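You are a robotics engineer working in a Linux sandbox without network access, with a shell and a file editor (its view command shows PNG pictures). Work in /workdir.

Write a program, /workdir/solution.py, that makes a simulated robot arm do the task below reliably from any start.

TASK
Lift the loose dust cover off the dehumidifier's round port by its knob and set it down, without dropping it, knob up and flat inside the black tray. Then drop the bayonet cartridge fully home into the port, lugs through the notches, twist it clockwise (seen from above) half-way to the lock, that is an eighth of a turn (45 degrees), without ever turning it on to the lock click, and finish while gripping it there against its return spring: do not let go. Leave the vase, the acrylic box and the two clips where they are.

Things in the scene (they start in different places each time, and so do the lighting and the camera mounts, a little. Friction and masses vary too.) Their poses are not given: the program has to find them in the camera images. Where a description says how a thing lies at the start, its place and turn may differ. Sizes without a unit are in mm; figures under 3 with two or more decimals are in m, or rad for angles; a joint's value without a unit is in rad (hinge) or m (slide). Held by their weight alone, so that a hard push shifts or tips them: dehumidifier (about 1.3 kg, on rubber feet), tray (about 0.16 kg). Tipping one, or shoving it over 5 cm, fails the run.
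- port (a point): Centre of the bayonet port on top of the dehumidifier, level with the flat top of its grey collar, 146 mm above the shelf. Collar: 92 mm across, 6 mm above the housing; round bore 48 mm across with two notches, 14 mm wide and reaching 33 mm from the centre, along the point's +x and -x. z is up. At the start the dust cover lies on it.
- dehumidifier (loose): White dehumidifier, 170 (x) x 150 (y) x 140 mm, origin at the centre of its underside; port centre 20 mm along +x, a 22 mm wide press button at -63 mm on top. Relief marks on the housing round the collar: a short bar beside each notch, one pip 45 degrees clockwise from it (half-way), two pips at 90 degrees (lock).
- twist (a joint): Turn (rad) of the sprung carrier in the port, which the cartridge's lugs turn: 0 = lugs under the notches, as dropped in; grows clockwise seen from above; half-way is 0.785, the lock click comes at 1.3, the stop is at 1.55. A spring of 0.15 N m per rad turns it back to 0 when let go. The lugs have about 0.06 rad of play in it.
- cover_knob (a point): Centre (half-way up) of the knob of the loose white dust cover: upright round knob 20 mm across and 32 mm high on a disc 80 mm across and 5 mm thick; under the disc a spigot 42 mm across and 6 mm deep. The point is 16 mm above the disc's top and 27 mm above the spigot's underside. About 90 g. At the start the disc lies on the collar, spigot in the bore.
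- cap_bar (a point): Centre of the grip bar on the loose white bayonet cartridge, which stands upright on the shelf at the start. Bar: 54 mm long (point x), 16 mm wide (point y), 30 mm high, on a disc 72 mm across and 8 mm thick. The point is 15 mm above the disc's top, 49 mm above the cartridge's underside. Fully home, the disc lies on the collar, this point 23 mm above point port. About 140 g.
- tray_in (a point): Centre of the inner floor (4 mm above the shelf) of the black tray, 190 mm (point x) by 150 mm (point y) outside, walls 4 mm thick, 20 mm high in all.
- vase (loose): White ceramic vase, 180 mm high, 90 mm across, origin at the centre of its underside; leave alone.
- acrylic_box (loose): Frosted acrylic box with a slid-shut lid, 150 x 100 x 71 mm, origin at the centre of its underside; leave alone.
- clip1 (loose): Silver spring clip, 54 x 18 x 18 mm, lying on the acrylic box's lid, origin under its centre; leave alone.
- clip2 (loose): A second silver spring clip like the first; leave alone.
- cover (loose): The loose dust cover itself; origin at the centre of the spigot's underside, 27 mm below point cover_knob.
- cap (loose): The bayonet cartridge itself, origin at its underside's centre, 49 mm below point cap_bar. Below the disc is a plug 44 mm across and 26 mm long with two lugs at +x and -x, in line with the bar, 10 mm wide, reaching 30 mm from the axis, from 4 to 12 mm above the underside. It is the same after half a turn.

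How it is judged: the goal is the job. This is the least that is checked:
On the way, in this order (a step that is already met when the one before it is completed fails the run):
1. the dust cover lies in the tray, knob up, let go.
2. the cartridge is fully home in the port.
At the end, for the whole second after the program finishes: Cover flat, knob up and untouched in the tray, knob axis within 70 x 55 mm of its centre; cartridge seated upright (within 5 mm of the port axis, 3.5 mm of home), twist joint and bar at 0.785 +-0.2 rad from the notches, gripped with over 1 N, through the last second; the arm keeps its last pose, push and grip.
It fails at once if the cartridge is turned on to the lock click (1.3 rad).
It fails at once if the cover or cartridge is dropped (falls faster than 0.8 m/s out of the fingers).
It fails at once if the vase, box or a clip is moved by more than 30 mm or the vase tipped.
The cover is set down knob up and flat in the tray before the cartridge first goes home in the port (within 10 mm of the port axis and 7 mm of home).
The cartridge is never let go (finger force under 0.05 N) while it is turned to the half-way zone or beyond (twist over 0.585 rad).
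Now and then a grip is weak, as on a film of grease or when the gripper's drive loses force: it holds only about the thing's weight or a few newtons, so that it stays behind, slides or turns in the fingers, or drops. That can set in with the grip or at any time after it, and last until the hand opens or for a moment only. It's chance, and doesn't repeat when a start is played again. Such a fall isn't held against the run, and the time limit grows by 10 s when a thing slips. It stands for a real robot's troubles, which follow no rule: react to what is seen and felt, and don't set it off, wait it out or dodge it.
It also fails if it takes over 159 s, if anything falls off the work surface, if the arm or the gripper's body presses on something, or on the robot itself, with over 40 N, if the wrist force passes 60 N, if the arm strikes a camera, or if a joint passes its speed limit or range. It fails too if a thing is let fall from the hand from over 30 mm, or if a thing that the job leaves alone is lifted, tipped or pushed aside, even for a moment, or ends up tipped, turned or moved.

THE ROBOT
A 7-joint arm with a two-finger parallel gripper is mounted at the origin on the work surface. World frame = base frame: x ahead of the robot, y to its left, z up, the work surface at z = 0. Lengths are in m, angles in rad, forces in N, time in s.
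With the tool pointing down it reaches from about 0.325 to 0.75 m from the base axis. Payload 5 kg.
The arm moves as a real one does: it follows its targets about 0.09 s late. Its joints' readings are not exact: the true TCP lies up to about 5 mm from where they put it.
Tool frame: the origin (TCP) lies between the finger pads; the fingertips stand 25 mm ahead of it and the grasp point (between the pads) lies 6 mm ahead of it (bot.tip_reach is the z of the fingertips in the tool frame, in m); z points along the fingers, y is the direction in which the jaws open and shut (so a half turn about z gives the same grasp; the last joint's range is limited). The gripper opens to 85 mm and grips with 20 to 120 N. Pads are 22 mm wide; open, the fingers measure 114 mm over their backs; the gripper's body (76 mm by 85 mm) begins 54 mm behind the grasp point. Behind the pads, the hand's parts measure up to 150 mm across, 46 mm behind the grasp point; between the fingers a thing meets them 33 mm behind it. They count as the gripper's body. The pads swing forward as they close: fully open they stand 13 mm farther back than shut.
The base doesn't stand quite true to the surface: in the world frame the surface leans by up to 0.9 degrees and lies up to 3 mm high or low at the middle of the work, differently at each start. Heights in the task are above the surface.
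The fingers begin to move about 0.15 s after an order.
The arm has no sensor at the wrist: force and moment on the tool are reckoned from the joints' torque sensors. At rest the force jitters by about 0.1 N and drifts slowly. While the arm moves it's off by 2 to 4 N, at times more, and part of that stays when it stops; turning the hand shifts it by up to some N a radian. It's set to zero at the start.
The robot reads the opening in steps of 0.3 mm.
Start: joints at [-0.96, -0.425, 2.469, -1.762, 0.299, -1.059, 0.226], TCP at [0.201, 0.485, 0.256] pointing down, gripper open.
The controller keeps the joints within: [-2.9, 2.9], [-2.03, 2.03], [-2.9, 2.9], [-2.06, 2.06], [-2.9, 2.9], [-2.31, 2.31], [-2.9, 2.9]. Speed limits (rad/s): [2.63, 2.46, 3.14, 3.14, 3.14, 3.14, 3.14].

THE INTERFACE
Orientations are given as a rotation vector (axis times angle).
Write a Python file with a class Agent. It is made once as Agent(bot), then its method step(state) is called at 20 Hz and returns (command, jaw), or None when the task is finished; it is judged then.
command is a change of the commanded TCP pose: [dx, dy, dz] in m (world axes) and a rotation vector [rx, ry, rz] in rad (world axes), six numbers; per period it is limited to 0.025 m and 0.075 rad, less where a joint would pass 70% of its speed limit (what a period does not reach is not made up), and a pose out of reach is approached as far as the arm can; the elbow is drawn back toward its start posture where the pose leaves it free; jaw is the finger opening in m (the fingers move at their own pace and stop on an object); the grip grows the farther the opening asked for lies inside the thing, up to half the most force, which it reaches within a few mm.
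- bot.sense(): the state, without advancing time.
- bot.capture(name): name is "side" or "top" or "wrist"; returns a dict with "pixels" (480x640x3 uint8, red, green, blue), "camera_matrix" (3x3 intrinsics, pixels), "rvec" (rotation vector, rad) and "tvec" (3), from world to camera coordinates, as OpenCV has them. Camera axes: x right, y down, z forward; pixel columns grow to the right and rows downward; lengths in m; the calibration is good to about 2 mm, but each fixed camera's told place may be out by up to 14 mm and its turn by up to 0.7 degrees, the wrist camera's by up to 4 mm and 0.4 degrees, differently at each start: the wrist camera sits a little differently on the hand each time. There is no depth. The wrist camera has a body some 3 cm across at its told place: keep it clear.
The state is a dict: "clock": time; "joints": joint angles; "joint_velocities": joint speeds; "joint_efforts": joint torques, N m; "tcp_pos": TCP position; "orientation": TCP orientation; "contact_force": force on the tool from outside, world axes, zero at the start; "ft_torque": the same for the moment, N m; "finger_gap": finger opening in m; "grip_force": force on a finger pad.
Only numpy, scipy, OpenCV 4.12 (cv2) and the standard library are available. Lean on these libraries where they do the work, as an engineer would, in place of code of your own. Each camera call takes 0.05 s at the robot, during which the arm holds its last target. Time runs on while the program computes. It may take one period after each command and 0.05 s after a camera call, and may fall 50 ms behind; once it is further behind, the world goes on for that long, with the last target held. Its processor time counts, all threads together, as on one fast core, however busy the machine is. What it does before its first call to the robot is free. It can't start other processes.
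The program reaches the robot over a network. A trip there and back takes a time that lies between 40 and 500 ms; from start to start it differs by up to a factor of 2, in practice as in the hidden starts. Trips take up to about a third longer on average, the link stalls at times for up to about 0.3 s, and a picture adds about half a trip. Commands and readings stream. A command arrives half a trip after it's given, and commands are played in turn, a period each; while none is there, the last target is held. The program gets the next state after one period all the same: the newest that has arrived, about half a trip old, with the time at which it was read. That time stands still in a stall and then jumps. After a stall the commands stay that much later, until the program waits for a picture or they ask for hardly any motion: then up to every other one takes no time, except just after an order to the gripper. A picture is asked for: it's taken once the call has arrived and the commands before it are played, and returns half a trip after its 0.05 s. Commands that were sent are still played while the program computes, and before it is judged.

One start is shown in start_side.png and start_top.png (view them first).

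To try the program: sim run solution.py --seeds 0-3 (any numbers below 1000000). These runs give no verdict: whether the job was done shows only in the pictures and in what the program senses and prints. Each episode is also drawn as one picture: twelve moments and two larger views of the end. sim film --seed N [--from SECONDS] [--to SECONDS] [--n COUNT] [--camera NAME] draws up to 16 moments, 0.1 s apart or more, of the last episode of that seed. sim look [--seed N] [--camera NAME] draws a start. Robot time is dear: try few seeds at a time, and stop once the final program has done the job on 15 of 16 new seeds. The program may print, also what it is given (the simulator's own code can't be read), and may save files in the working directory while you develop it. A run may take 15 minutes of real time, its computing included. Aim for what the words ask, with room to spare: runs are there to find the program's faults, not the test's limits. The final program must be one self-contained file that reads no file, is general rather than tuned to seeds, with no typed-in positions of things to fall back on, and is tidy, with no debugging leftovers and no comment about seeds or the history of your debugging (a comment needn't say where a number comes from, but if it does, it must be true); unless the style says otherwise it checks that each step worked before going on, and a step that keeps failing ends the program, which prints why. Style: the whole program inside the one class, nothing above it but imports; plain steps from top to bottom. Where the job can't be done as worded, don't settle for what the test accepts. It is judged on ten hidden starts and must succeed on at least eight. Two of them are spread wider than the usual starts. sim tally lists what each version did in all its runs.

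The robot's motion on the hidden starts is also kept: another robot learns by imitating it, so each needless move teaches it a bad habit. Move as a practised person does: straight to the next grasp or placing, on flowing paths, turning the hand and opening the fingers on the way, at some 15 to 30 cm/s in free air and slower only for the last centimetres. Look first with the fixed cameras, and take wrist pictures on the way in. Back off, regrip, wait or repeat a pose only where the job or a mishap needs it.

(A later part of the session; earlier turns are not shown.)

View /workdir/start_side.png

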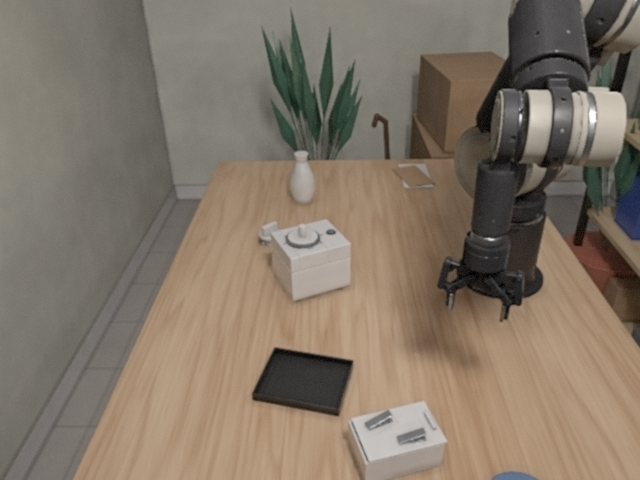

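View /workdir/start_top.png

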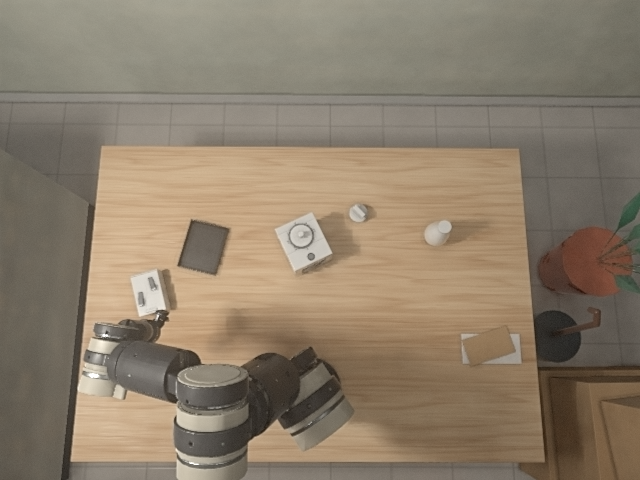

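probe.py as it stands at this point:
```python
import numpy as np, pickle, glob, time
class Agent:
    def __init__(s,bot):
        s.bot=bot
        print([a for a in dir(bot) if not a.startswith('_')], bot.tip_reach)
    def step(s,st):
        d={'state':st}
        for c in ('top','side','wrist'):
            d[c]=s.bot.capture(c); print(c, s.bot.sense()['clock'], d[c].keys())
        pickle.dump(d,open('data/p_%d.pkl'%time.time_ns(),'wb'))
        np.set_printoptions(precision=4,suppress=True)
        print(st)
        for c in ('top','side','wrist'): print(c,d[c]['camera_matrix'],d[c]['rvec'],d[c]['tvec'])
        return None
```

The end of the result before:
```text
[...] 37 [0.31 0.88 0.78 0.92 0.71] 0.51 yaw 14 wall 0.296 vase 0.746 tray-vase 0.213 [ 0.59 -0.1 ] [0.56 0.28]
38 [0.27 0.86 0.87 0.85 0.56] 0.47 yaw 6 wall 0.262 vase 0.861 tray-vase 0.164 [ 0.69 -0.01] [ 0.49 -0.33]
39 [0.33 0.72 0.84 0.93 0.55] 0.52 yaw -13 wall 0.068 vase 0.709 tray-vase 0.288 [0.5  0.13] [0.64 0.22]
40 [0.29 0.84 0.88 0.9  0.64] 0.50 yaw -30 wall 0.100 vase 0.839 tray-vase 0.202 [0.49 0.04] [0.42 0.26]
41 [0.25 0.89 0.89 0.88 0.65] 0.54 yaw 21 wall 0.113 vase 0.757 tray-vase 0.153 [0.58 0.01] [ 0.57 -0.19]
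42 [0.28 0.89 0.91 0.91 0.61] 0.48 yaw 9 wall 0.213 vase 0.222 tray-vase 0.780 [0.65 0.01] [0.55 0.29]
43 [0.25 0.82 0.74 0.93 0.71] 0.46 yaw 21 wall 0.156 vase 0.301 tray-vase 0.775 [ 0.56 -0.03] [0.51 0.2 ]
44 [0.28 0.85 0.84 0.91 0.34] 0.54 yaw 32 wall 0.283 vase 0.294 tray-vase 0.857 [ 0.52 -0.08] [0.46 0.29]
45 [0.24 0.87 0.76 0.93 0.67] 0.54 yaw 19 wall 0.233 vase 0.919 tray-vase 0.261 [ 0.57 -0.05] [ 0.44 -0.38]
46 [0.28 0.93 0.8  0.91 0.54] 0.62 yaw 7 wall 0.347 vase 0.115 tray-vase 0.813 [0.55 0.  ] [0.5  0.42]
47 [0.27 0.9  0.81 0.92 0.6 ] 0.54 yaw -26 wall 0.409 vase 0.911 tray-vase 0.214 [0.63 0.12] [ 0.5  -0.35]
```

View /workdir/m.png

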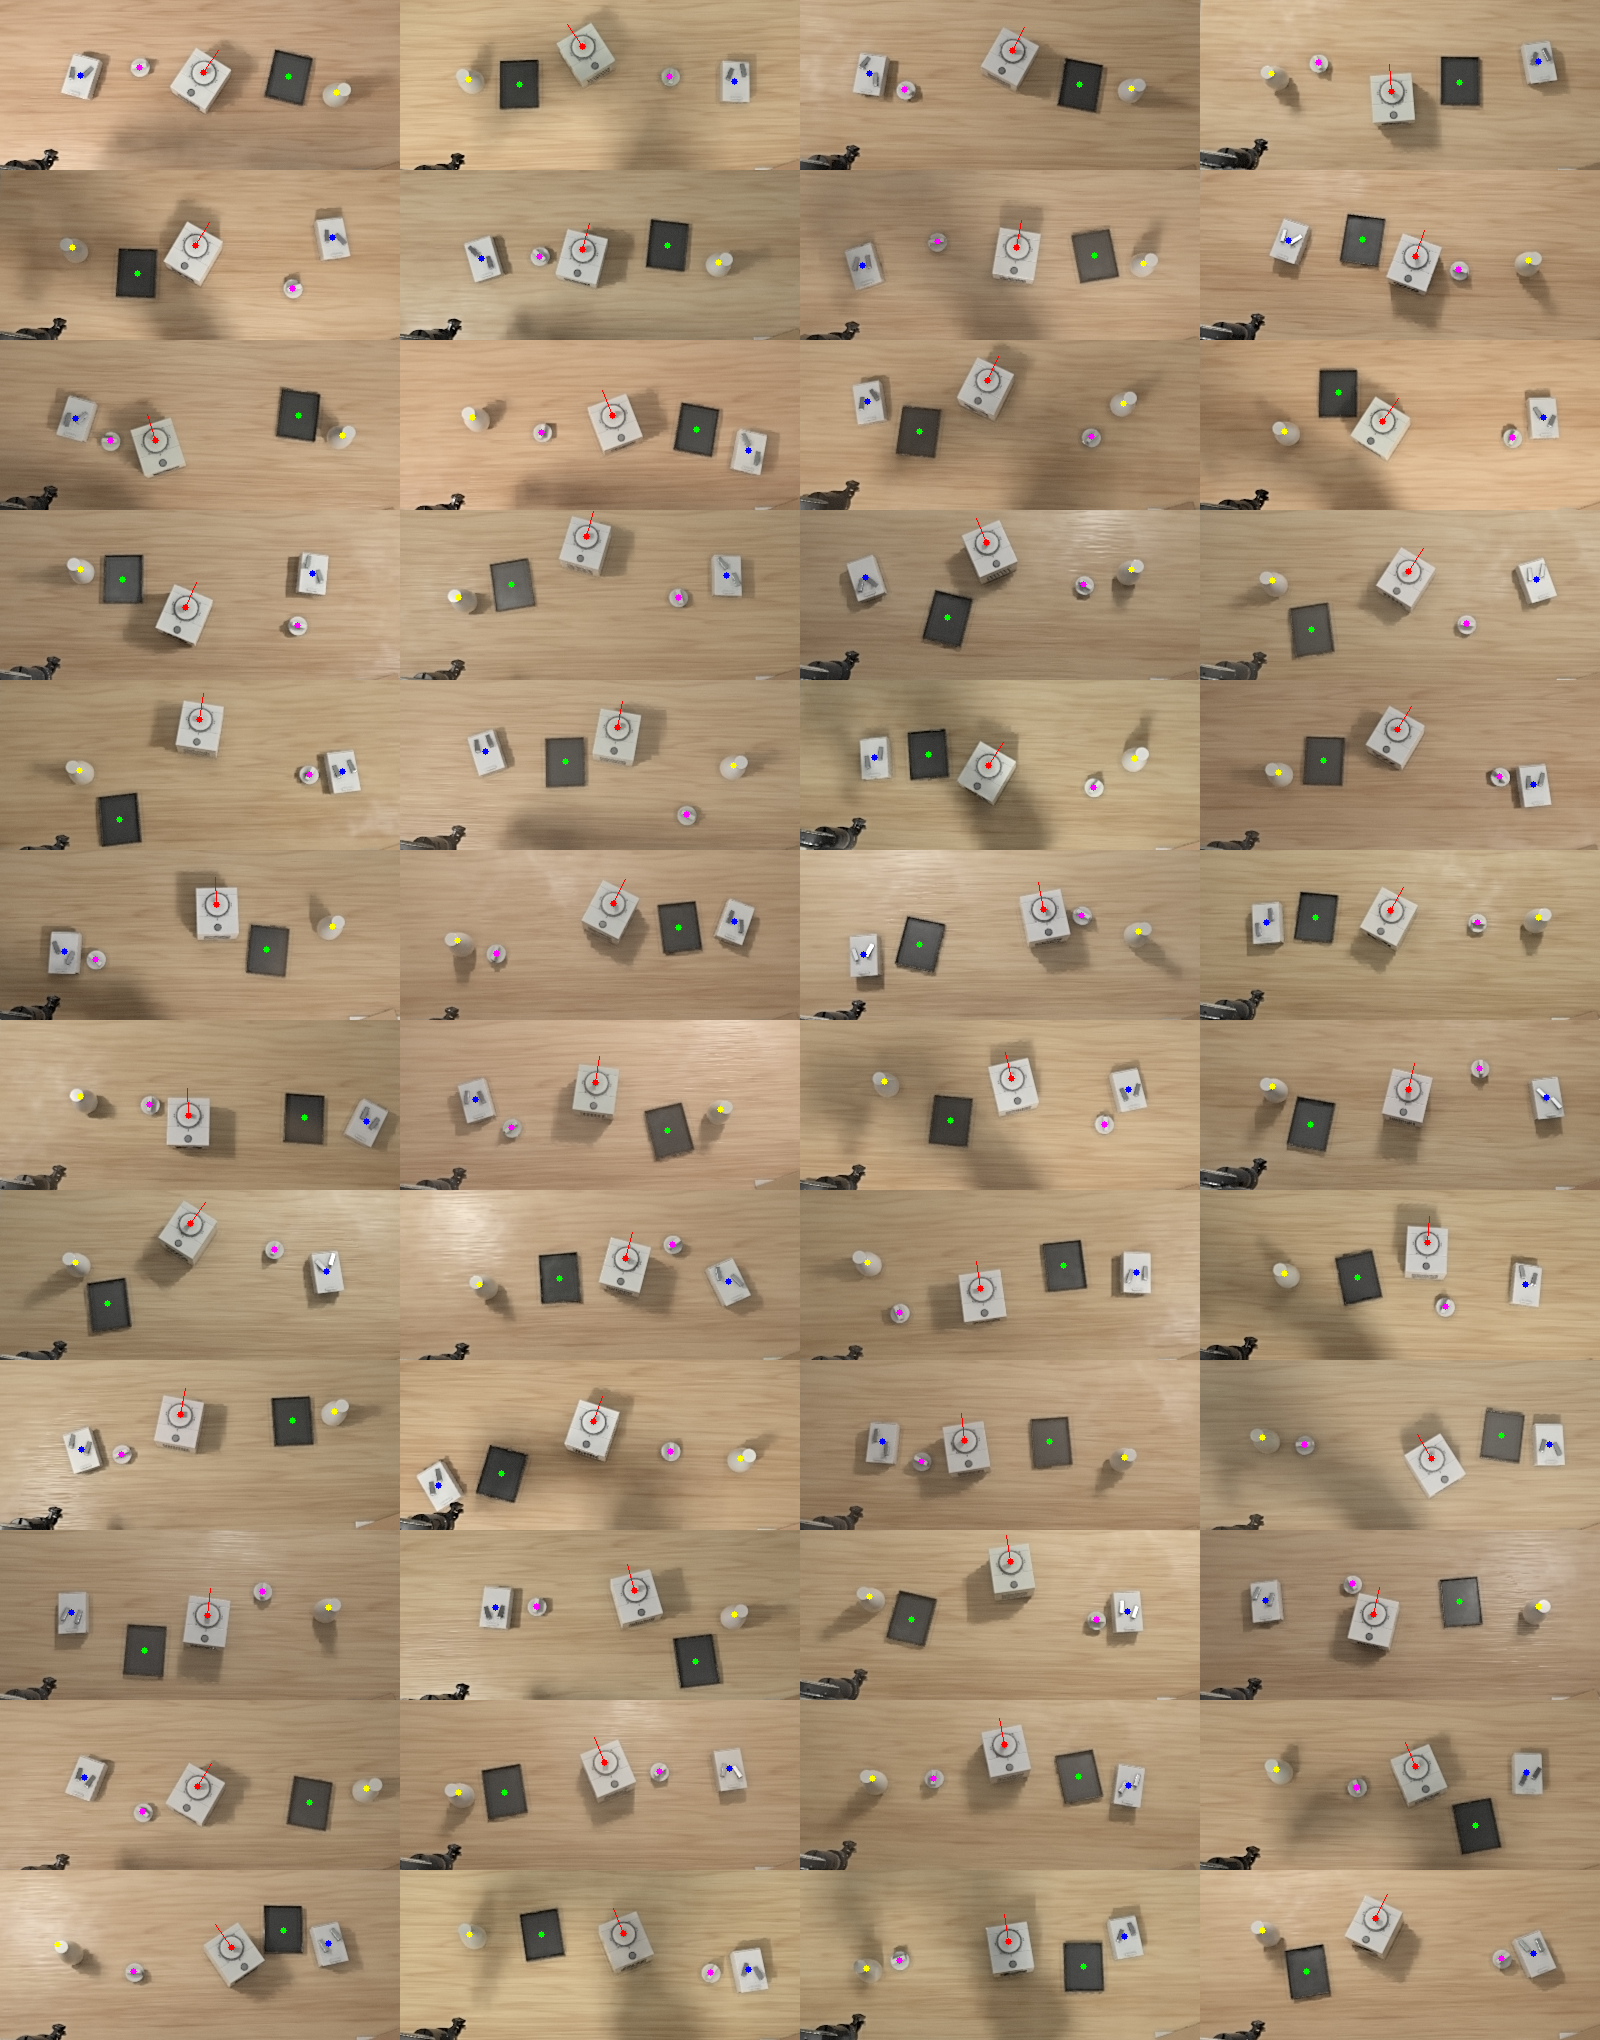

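```bash
cd /workdir; cat >> base.py <<'E'

    def send(self, pose):
        change = pose - self.pose
        self.pose = pose
        yield [*change[:3], 0.0, 0.0, change[3]], self.jaw

    def plan(self, waypoints, speed=0.28, first=None, last=None, blend=0.06):
        scale = np.array([1, 1, 1, 0.2])
        nodes = np.array([self.pose, *waypoints]) * scale
        nodes = nodes[np.r_[True, np.linalg.norm(np.diff(nodes, axis=0), axis=1) > 1e-5]]
        if len(nodes) < 2:
            return []
        t = np.linspace(0, 1, 30)[:, None]
        curve = [nodes[:1]]
        for a, b, c in zip(nodes, nodes[1:], nodes[2:]):
            p, q = (b + (n - b) * min(0.5, blend / np.linalg.norm(n - b)) for n in (a, c))
            curve.append((1 - t) ** 2 * p + 2 * t * (1 - t) * b + t ** 2 * q)
        curve = np.vstack(curve + [nodes[-1:]])
        along = np.r_[0, np.cumsum(np.linalg.norm(np.diff(curve, axis=0), axis=1))]
        s, ds = np.linspace(0, along[-1], max(10, int(along[-1] / 0.001)), retstep=True)
        path = np.column_stack([np.interp(s, along, c) for c in curve.T])
        bend = np.linalg.norm(np.gradient(np.gradient(path, ds, axis=0), ds, axis=0), axis=1)
        limit = np.minimum(speed, np.sqrt(1.2 / (bend + 1e-6)))
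        for zone, gone in ((first, s), (last, s[-1] - s)):
            if zone:
                limit = np.where(gone < zone[0], np.minimum(limit, zone[1]), limit)
        limit[[0, -1]] = 0
        v = np.sqrt((limit ** 2 + 2 * 0.7 * abs(s[:, None] - s)).min(1))
        time = np.r_[0, np.cumsum(2 * ds / (v[1:] + v[:-1]))]
        ticks = np.linspace(0, time[-1], int(np.ceil(time[-1] / self.DT)) + 1)[1:]
        return np.column_stack([np.interp(ticks, time, c) for c in path.T]) / scale

    def move(self, waypoints, **pace):
        for pose in self.plan(waypoints, **pace):
            yield from self.send(pose)

    def pause(self, seconds):
        for _ in range(round(seconds / self.DT)):
            yield from self.send(self.pose)
E
cat > mk.sh <<'E'
#!/bin/bash
cat base.py $1 > probe.py
E
cat > p1.txt <<'E'

    def job(self):
        import pickle,time
        np.set_printoptions(precision=4,suppress=True,linewidth=200)
        st=self.state; D={}
        x=Rotation.from_rotvec(st['orientation']).as_matrix()[:,0]
        self.pose=np.r_[st['tcp_pos'],np.arctan2(x[1],x[0])]; self.jaw=0.085
        def shot(n,c='wrist'):
            t=self.state['clock']
            D[n]=self.bot.capture(c); D[n]['state']=s=self.bot.sense(); D[n]['pose']=self.pose
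            print(n,t,s['clock'],self.pose,s['tcp_pos']-self.pose[:3],s['contact_force'],s['finger_gap'])
        shot('top','top'); shot('start')
        r=D['r']=self.survey(self.view_of(D['top']))
        self.jaw=0.05
        yield from self.move([[*r['port'][:2],0.25,r['yaw']]])
        yield from self.pause(.1)
        shot('cover')
        az=np.arctan2(r['cap'][1],r['cap'][0])
        self.jaw=0.04
        yield from self.move([[*r['cap'][:2],0.25,az],[*r['cap'][:2],0.19,az]])
        yield from self.pause(.1)
        shot('cap')
        for i in range(6):
            yield from self.pause(.1); print(self.state['clock'],self.state['tcp_pos']-self.pose[:3],self.state['joints'])
        pickle.dump(D,open('data/a_%d.pkl'%time.time_ns(),'wb'))
E
bash mk.sh p1.txt; sim run probe.py --seeds 2-7; python3 -c "
import cv2,numpy as np,pickle,glob
D=[pickle.load(open(f,'rb')) for f in sorted(glob.glob('data/a_*'))]
I=[d[k]['pixels'][...,::-1] for k in ('cover','cap') for d in D]
cv2.imwrite('m.png',np.vstack([np.hstack(I[i:i+3]) for i in range(0,12,3)]))"
```

View /workdir/m.png

```text
seed 2: ran (10.14 s, 0.17 s of it while the program computed)
  peaks (forces smoothed over 0.04 s; joint_speed as a share of its limit): {'wrist_N': 1.22, 'joint_speed': 0.31}
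  printed:
    top 0.0 0.3667 [0.2009 0.485  0.2563 1.1781] [0. 0. 0.] [-0.0324 -0.1545 -0.1112] 0.085408
    start 0.0 0.9167 [0.2009 0.485  0.2563 1.1781] [0. 0. 0.] [ 0.0282 -0.1731 -0.0891] 0.085408
    cover 4.3333 4.8667 [ 0.646  -0.039   0.25   -0.4887] [0.0005 0.0023 0.0027] [-0.3055 -1.0467  0.1653] 0.049926
    cap 7.375 7.9167 [0.517  0.372  0.19   0.6237] [0.0009 0.     0.0017] [-0.301  -1.6491 -0.9433] 0.039878
    8.0167 [0.0007 0.0003 0.0019] [-1.8512 -0.7534  2.726  -1.3603  0.3175 -1.0898  0.2059]
    8.1083 [0.0005 0.0002 0.0013] [-1.8509 -0.7544  2.726  -1.3605  0.3176 -1.0898  0.2059]
    8.2167 [ 0.0004 -0.      0.0005] [-1.8507 -0.7559  2.726  -1.3607  0.3176 -1.0898  0.2059]
    8.3083 [ 0.0002 -0.0001  0.0001] [-1.8507 -0.7567  2.726  -1.3607  0.3178 -1.0897  0.2058]
    8.4167 [-0.0003  0.0003 -0.0001] [-1.8497 -0.7573  2.7248 -1.3608  0.3201 -1.0897  0.204 ]
    8.5083 [-0.0001  0.0003  0.    ] [-1.8481 -0.758   2.7214 -1.3608  0.3224 -1.0897  0.2023]
seed 3: ran (9.39 s, 0.16 s of it while the program computed)
  peaks (forces smoothed over 0.04 s; joint_speed as a share of its limit): {'wrist_N': 1.51, 'joint_speed': 0.5}
  printed:
    top 0.0 0.4667 [0.2009 0.4847 0.256  1.1779] [ 0. -0. -0.] [-0.0215  0.0345  0.0233] 0.085408
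    start 0.0 1.1417 [0.2009 0.4847 0.256  1.1779] [ 0.0001 -0.      0.    ] [-0.0345 -0.1984 -0.1424] 0.085408
    cover 3.8 4.4833 [0.46   0.045  0.25   0.0873] [-0.0003  0.0024  0.0004] [-1.6616 -2.4495 -0.5657] 0.049926
    cap 6.3833 7.0667 [0.583  0.336  0.19   0.5228] [0.0003 0.0007 0.0019] [-0.9373 -1.7089 -0.8531] 0.039878
    7.1667 [0.0002 0.0005 0.0012] [-1.9318 -0.9152  2.5256 -1.1781  0.5156 -1.1963  0.076 ]
    7.2667 [0.0001 0.0002 0.0005] [-1.9318 -0.9166  2.5256 -1.1782  0.5156 -1.1963  0.076 ]
    7.3667 [0.0001 0.     0.0001] [-1.9318 -0.9174  2.5256 -1.1783  0.5155 -1.1963  0.076 ]
    7.4667 [0.0001 0.     0.    ] [-1.9318 -0.9174  2.5256 -1.1783  0.5156 -1.1962  0.076 ]
    7.5667 [ 0.0003 -0.0002  0.0001] [-1.9318 -0.9174  2.5257 -1.1783  0.5146 -1.196   0.0768]
    7.6667 [ 0.0002 -0.     -0.0002] [-1.9322 -0.9162  2.5304 -1.1787  0.5089 -1.1949  0.0803]
seed 4: ran (10.5 s, 0.11 s of it while the program computed)
  peaks (forces smoothed over 0.04 s; joint_speed as a share of its limit): {'wrist_N': 1.41, 'joint_speed': 0.33}
  printed:
    top 0.0 0.5583 [0.2009 0.4848 0.256  1.178 ] [ 0. -0. -0.] [ 0.0062 -0.0194 -0.0051] 0.085408
    start 0.0 1.3583 [0.2009 0.4848 0.256  1.178 ] [ 0. -0. -0.] [0.0912 0.0853 0.0307] 0.085408
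    cover 4.3167 5.1333 [ 0.532   0.039   0.25   -0.5411] [-0.0003  0.0026  0.0012] [ 2.3193  5.4898 -0.7112] 0.049926
    cap 7.2833 8.0917 [ 0.394  -0.327   0.19   -0.6927] [0.001  0.0005 0.0021] [ 3.6576  6.1928 -0.8429] 0.039878
    8.1917 [0.0006 0.0004 0.0014] [-2.8282 -0.5329  2.4618 -1.877   0.4301 -0.8786  0.1138]
    8.2917 [0.0002 0.0003 0.0006] [-2.8282 -0.5359  2.4619 -1.877   0.4302 -0.8786  0.1138]
    8.3917 [-0.      0.0002  0.0002] [-2.8282 -0.5372  2.4619 -1.877   0.4302 -0.8786  0.1138]
    8.4917 [0.     0.0003 0.0001] [-2.8282 -0.5373  2.4621 -1.877   0.4302 -0.8786  0.1138]
    8.5917 [0.0001 0.0004 0.0001] [-2.8282 -0.5373  2.4623 -1.877   0.4303 -0.8785  0.1138]
    8.6917 [0.0001 0.0004 0.0001] [-2.8282 -0.5373  2.4624 -1.877   0.4303 -0.8785  0.1138]
seed 5: ran (9.61 s, 0.13 s of it while the program computed)
  peaks (forces smoothed over 0.04 s; joint_speed as a share of its limit): {'wrist_N': 1.15, 'joint_speed': 0.34}
  printed:
    top 0.0 0.5333 [0.2009 0.4849 0.2561 1.1781] [0. 0. 0.] [-0.0465 -0.0013 -0.0306] 0.085408
    start 0.0 1.3167 [0.2009 0.4849 0.2561 1.1781] [0. 0. 0.] [-0.0873 -0.104  -0.0757] 0.085408
    cover 4.1 4.8833 [ 0.514   0.063   0.25   -0.2618] [-0.0001  0.0026  0.0011] [ 3.9443 -2.31    0.0899] 0.049926
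    cap 6.4333 7.2167 [0.517 0.234 0.19  0.425] [0.0005 0.0009 0.0021] [ 1.6347 -1.7512 -0.7395] 0.039878
    7.3167 [0.0003 0.0006 0.0013] [-1.8863 -0.6182  2.6114 -1.6615  0.3675 -0.9598  0.1678]
    7.4167 [0.0001 0.0002 0.0005] [-1.8863 -0.6204  2.6114 -1.6616  0.3676 -0.9597  0.1678]
    7.5167 [ 0. -0.  0.] [-1.8863 -0.6215  2.6114 -1.6617  0.3676 -0.9597  0.1678]
    7.6167 [ 0. -0. -0.] [-1.8863 -0.6216  2.6114 -1.6617  0.3676 -0.9597  0.1678]
    7.7167 [ 0. -0. -0.] [-1.8863 -0.6216  2.6114 -1.6617  0.3676 -0.9597  0.1678]
    7.8167 [ 0.0001 -0.      0.    ] [-1.8863 -0.6216  2.6112 -1.6617  0.3678 -0.9597  0.1678]
seed 6: ran (10.47 s, 0.14 s of it while the program computed)
  peaks (forces smoothed over 0.04 s; joint_speed as a share of its limit): {'wrist_N': 1.34, 'joint_speed': 0.47}
  printed:
    top 0.0 0.55 [0.2009 0.4847 0.256  1.178 ] [ 0.0001 -0.      0.    ] [ 0.0534 -0.1727 -0.0098] 0.085408
    start 0.0 1.3583 [0.2009 0.4847 0.256  1.178 ] [ 0.0001 -0.      0.    ] [ 0.0697 -0.1652  0.3105] 0.085408
    cover 4.5417 5.3583 [ 0.541  -0.069   0.25   -0.1745] [0.0001 0.0029 0.0013] [-0.4719 -3.54    0.3696] 0.049926
    cap 7.2583 8.0667 [0.577  0.237  0.19   0.3897] [0.0005 0.0007 0.0021] [ 0.3694 -0.8542  1.0102] 0.039878
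    8.1667 [0.0004 0.0004 0.0013] [-2.0023 -0.7682  2.5848 -1.4188  0.4316 -1.0749  0.114 ]
    8.2667 [0.0001 0.0002 0.0005] [-2.0023 -0.7698  2.585  -1.419   0.4316 -1.0748  0.114 ]
    8.3667 [0.0001 0.0001 0.0001] [-2.0023 -0.7706  2.5851 -1.419   0.4315 -1.0748  0.114 ]
    8.4583 [0.0001 0.     0.0001] [-2.0023 -0.7706  2.5851 -1.419   0.4315 -1.0748  0.114 ]
    8.5667 [0.0001 0.     0.0001] [-2.0023 -0.7706  2.5851 -1.419   0.4315 -1.0748  0.1141]
    8.6667 [0.0001 0.0001 0.0001] [-2.0023 -0.7706  2.5855 -1.419   0.4308 -1.0747  0.1146]
seed 7: ran (9.87 s, 0.24 s of it while the program computed)
  peaks (forces smoothed over 0.04 s; joint_speed as a share of its limit): {'wrist_N': 1.39, 'joint_speed': 0.47}
  printed:
    top 0.0 0.55 [0.2009 0.4847 0.256  1.178 ] [0. 0. 0.] [0.0351 0.0664 0.0569] 0.085408
    start 0.0 1.3583 [0.2009 0.4847 0.256  1.178 ] [ 0.0001 -0.      0.    ] [ 0.0802  0.1758 -0.0659] 0.085408
    cover 4.5 5.3083 [ 0.502  -0.033   0.25   -0.2967] [-0.0001  0.0028  0.0009] [-1.6736 -2.2984  0.7857] 0.049926
    cap 6.6583 7.4667 [ 0.475  -0.198   0.19   -0.3949] [0.0009 0.0008 0.0018] [-0.5159 -1.55    1.3515] 0.039878
    7.5667 [0.0006 0.0007 0.0011] [-2.485  -0.6181  2.3291 -1.8512  0.5618 -0.9152 -0.0249]
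    7.6667 [0.0002 0.0005 0.0004] [-2.485  -0.6205  2.3293 -1.8512  0.5618 -0.9152 -0.0248]
    7.7667 [0.0001 0.0004 0.0001] [-2.485  -0.6214  2.3293 -1.8513  0.5618 -0.9151 -0.0248]
    7.8583 [0.0001 0.0004 0.0001] [-2.485  -0.6214  2.3294 -1.8513  0.5617 -0.9151 -0.0248]
    7.9667 [0.0001 0.0004 0.0001] [-2.485  -0.6215  2.3294 -1.8513  0.5617 -0.9151 -0.0248]
    8.0667 [0.     0.0004 0.0001] [-2.485  -0.6214  2.3299 -1.8514  0.5609 -0.9149 -0.0239]
seed 2 drawn, picture: /workdir/pics/film_8_2.png
seed 3 drawn, picture: /workdir/pics/film_8_3.png
seed 4 drawn, picture: /workdir/pics/film_8_4.png
seed 5 drawn, picture: /workdir/pics/film_8_5.png
seed 6 drawn, picture: /workdir/pics/film_8_6.png
seed 7 drawn, picture: /workdir/pics/film_8_7.png
6 run
```

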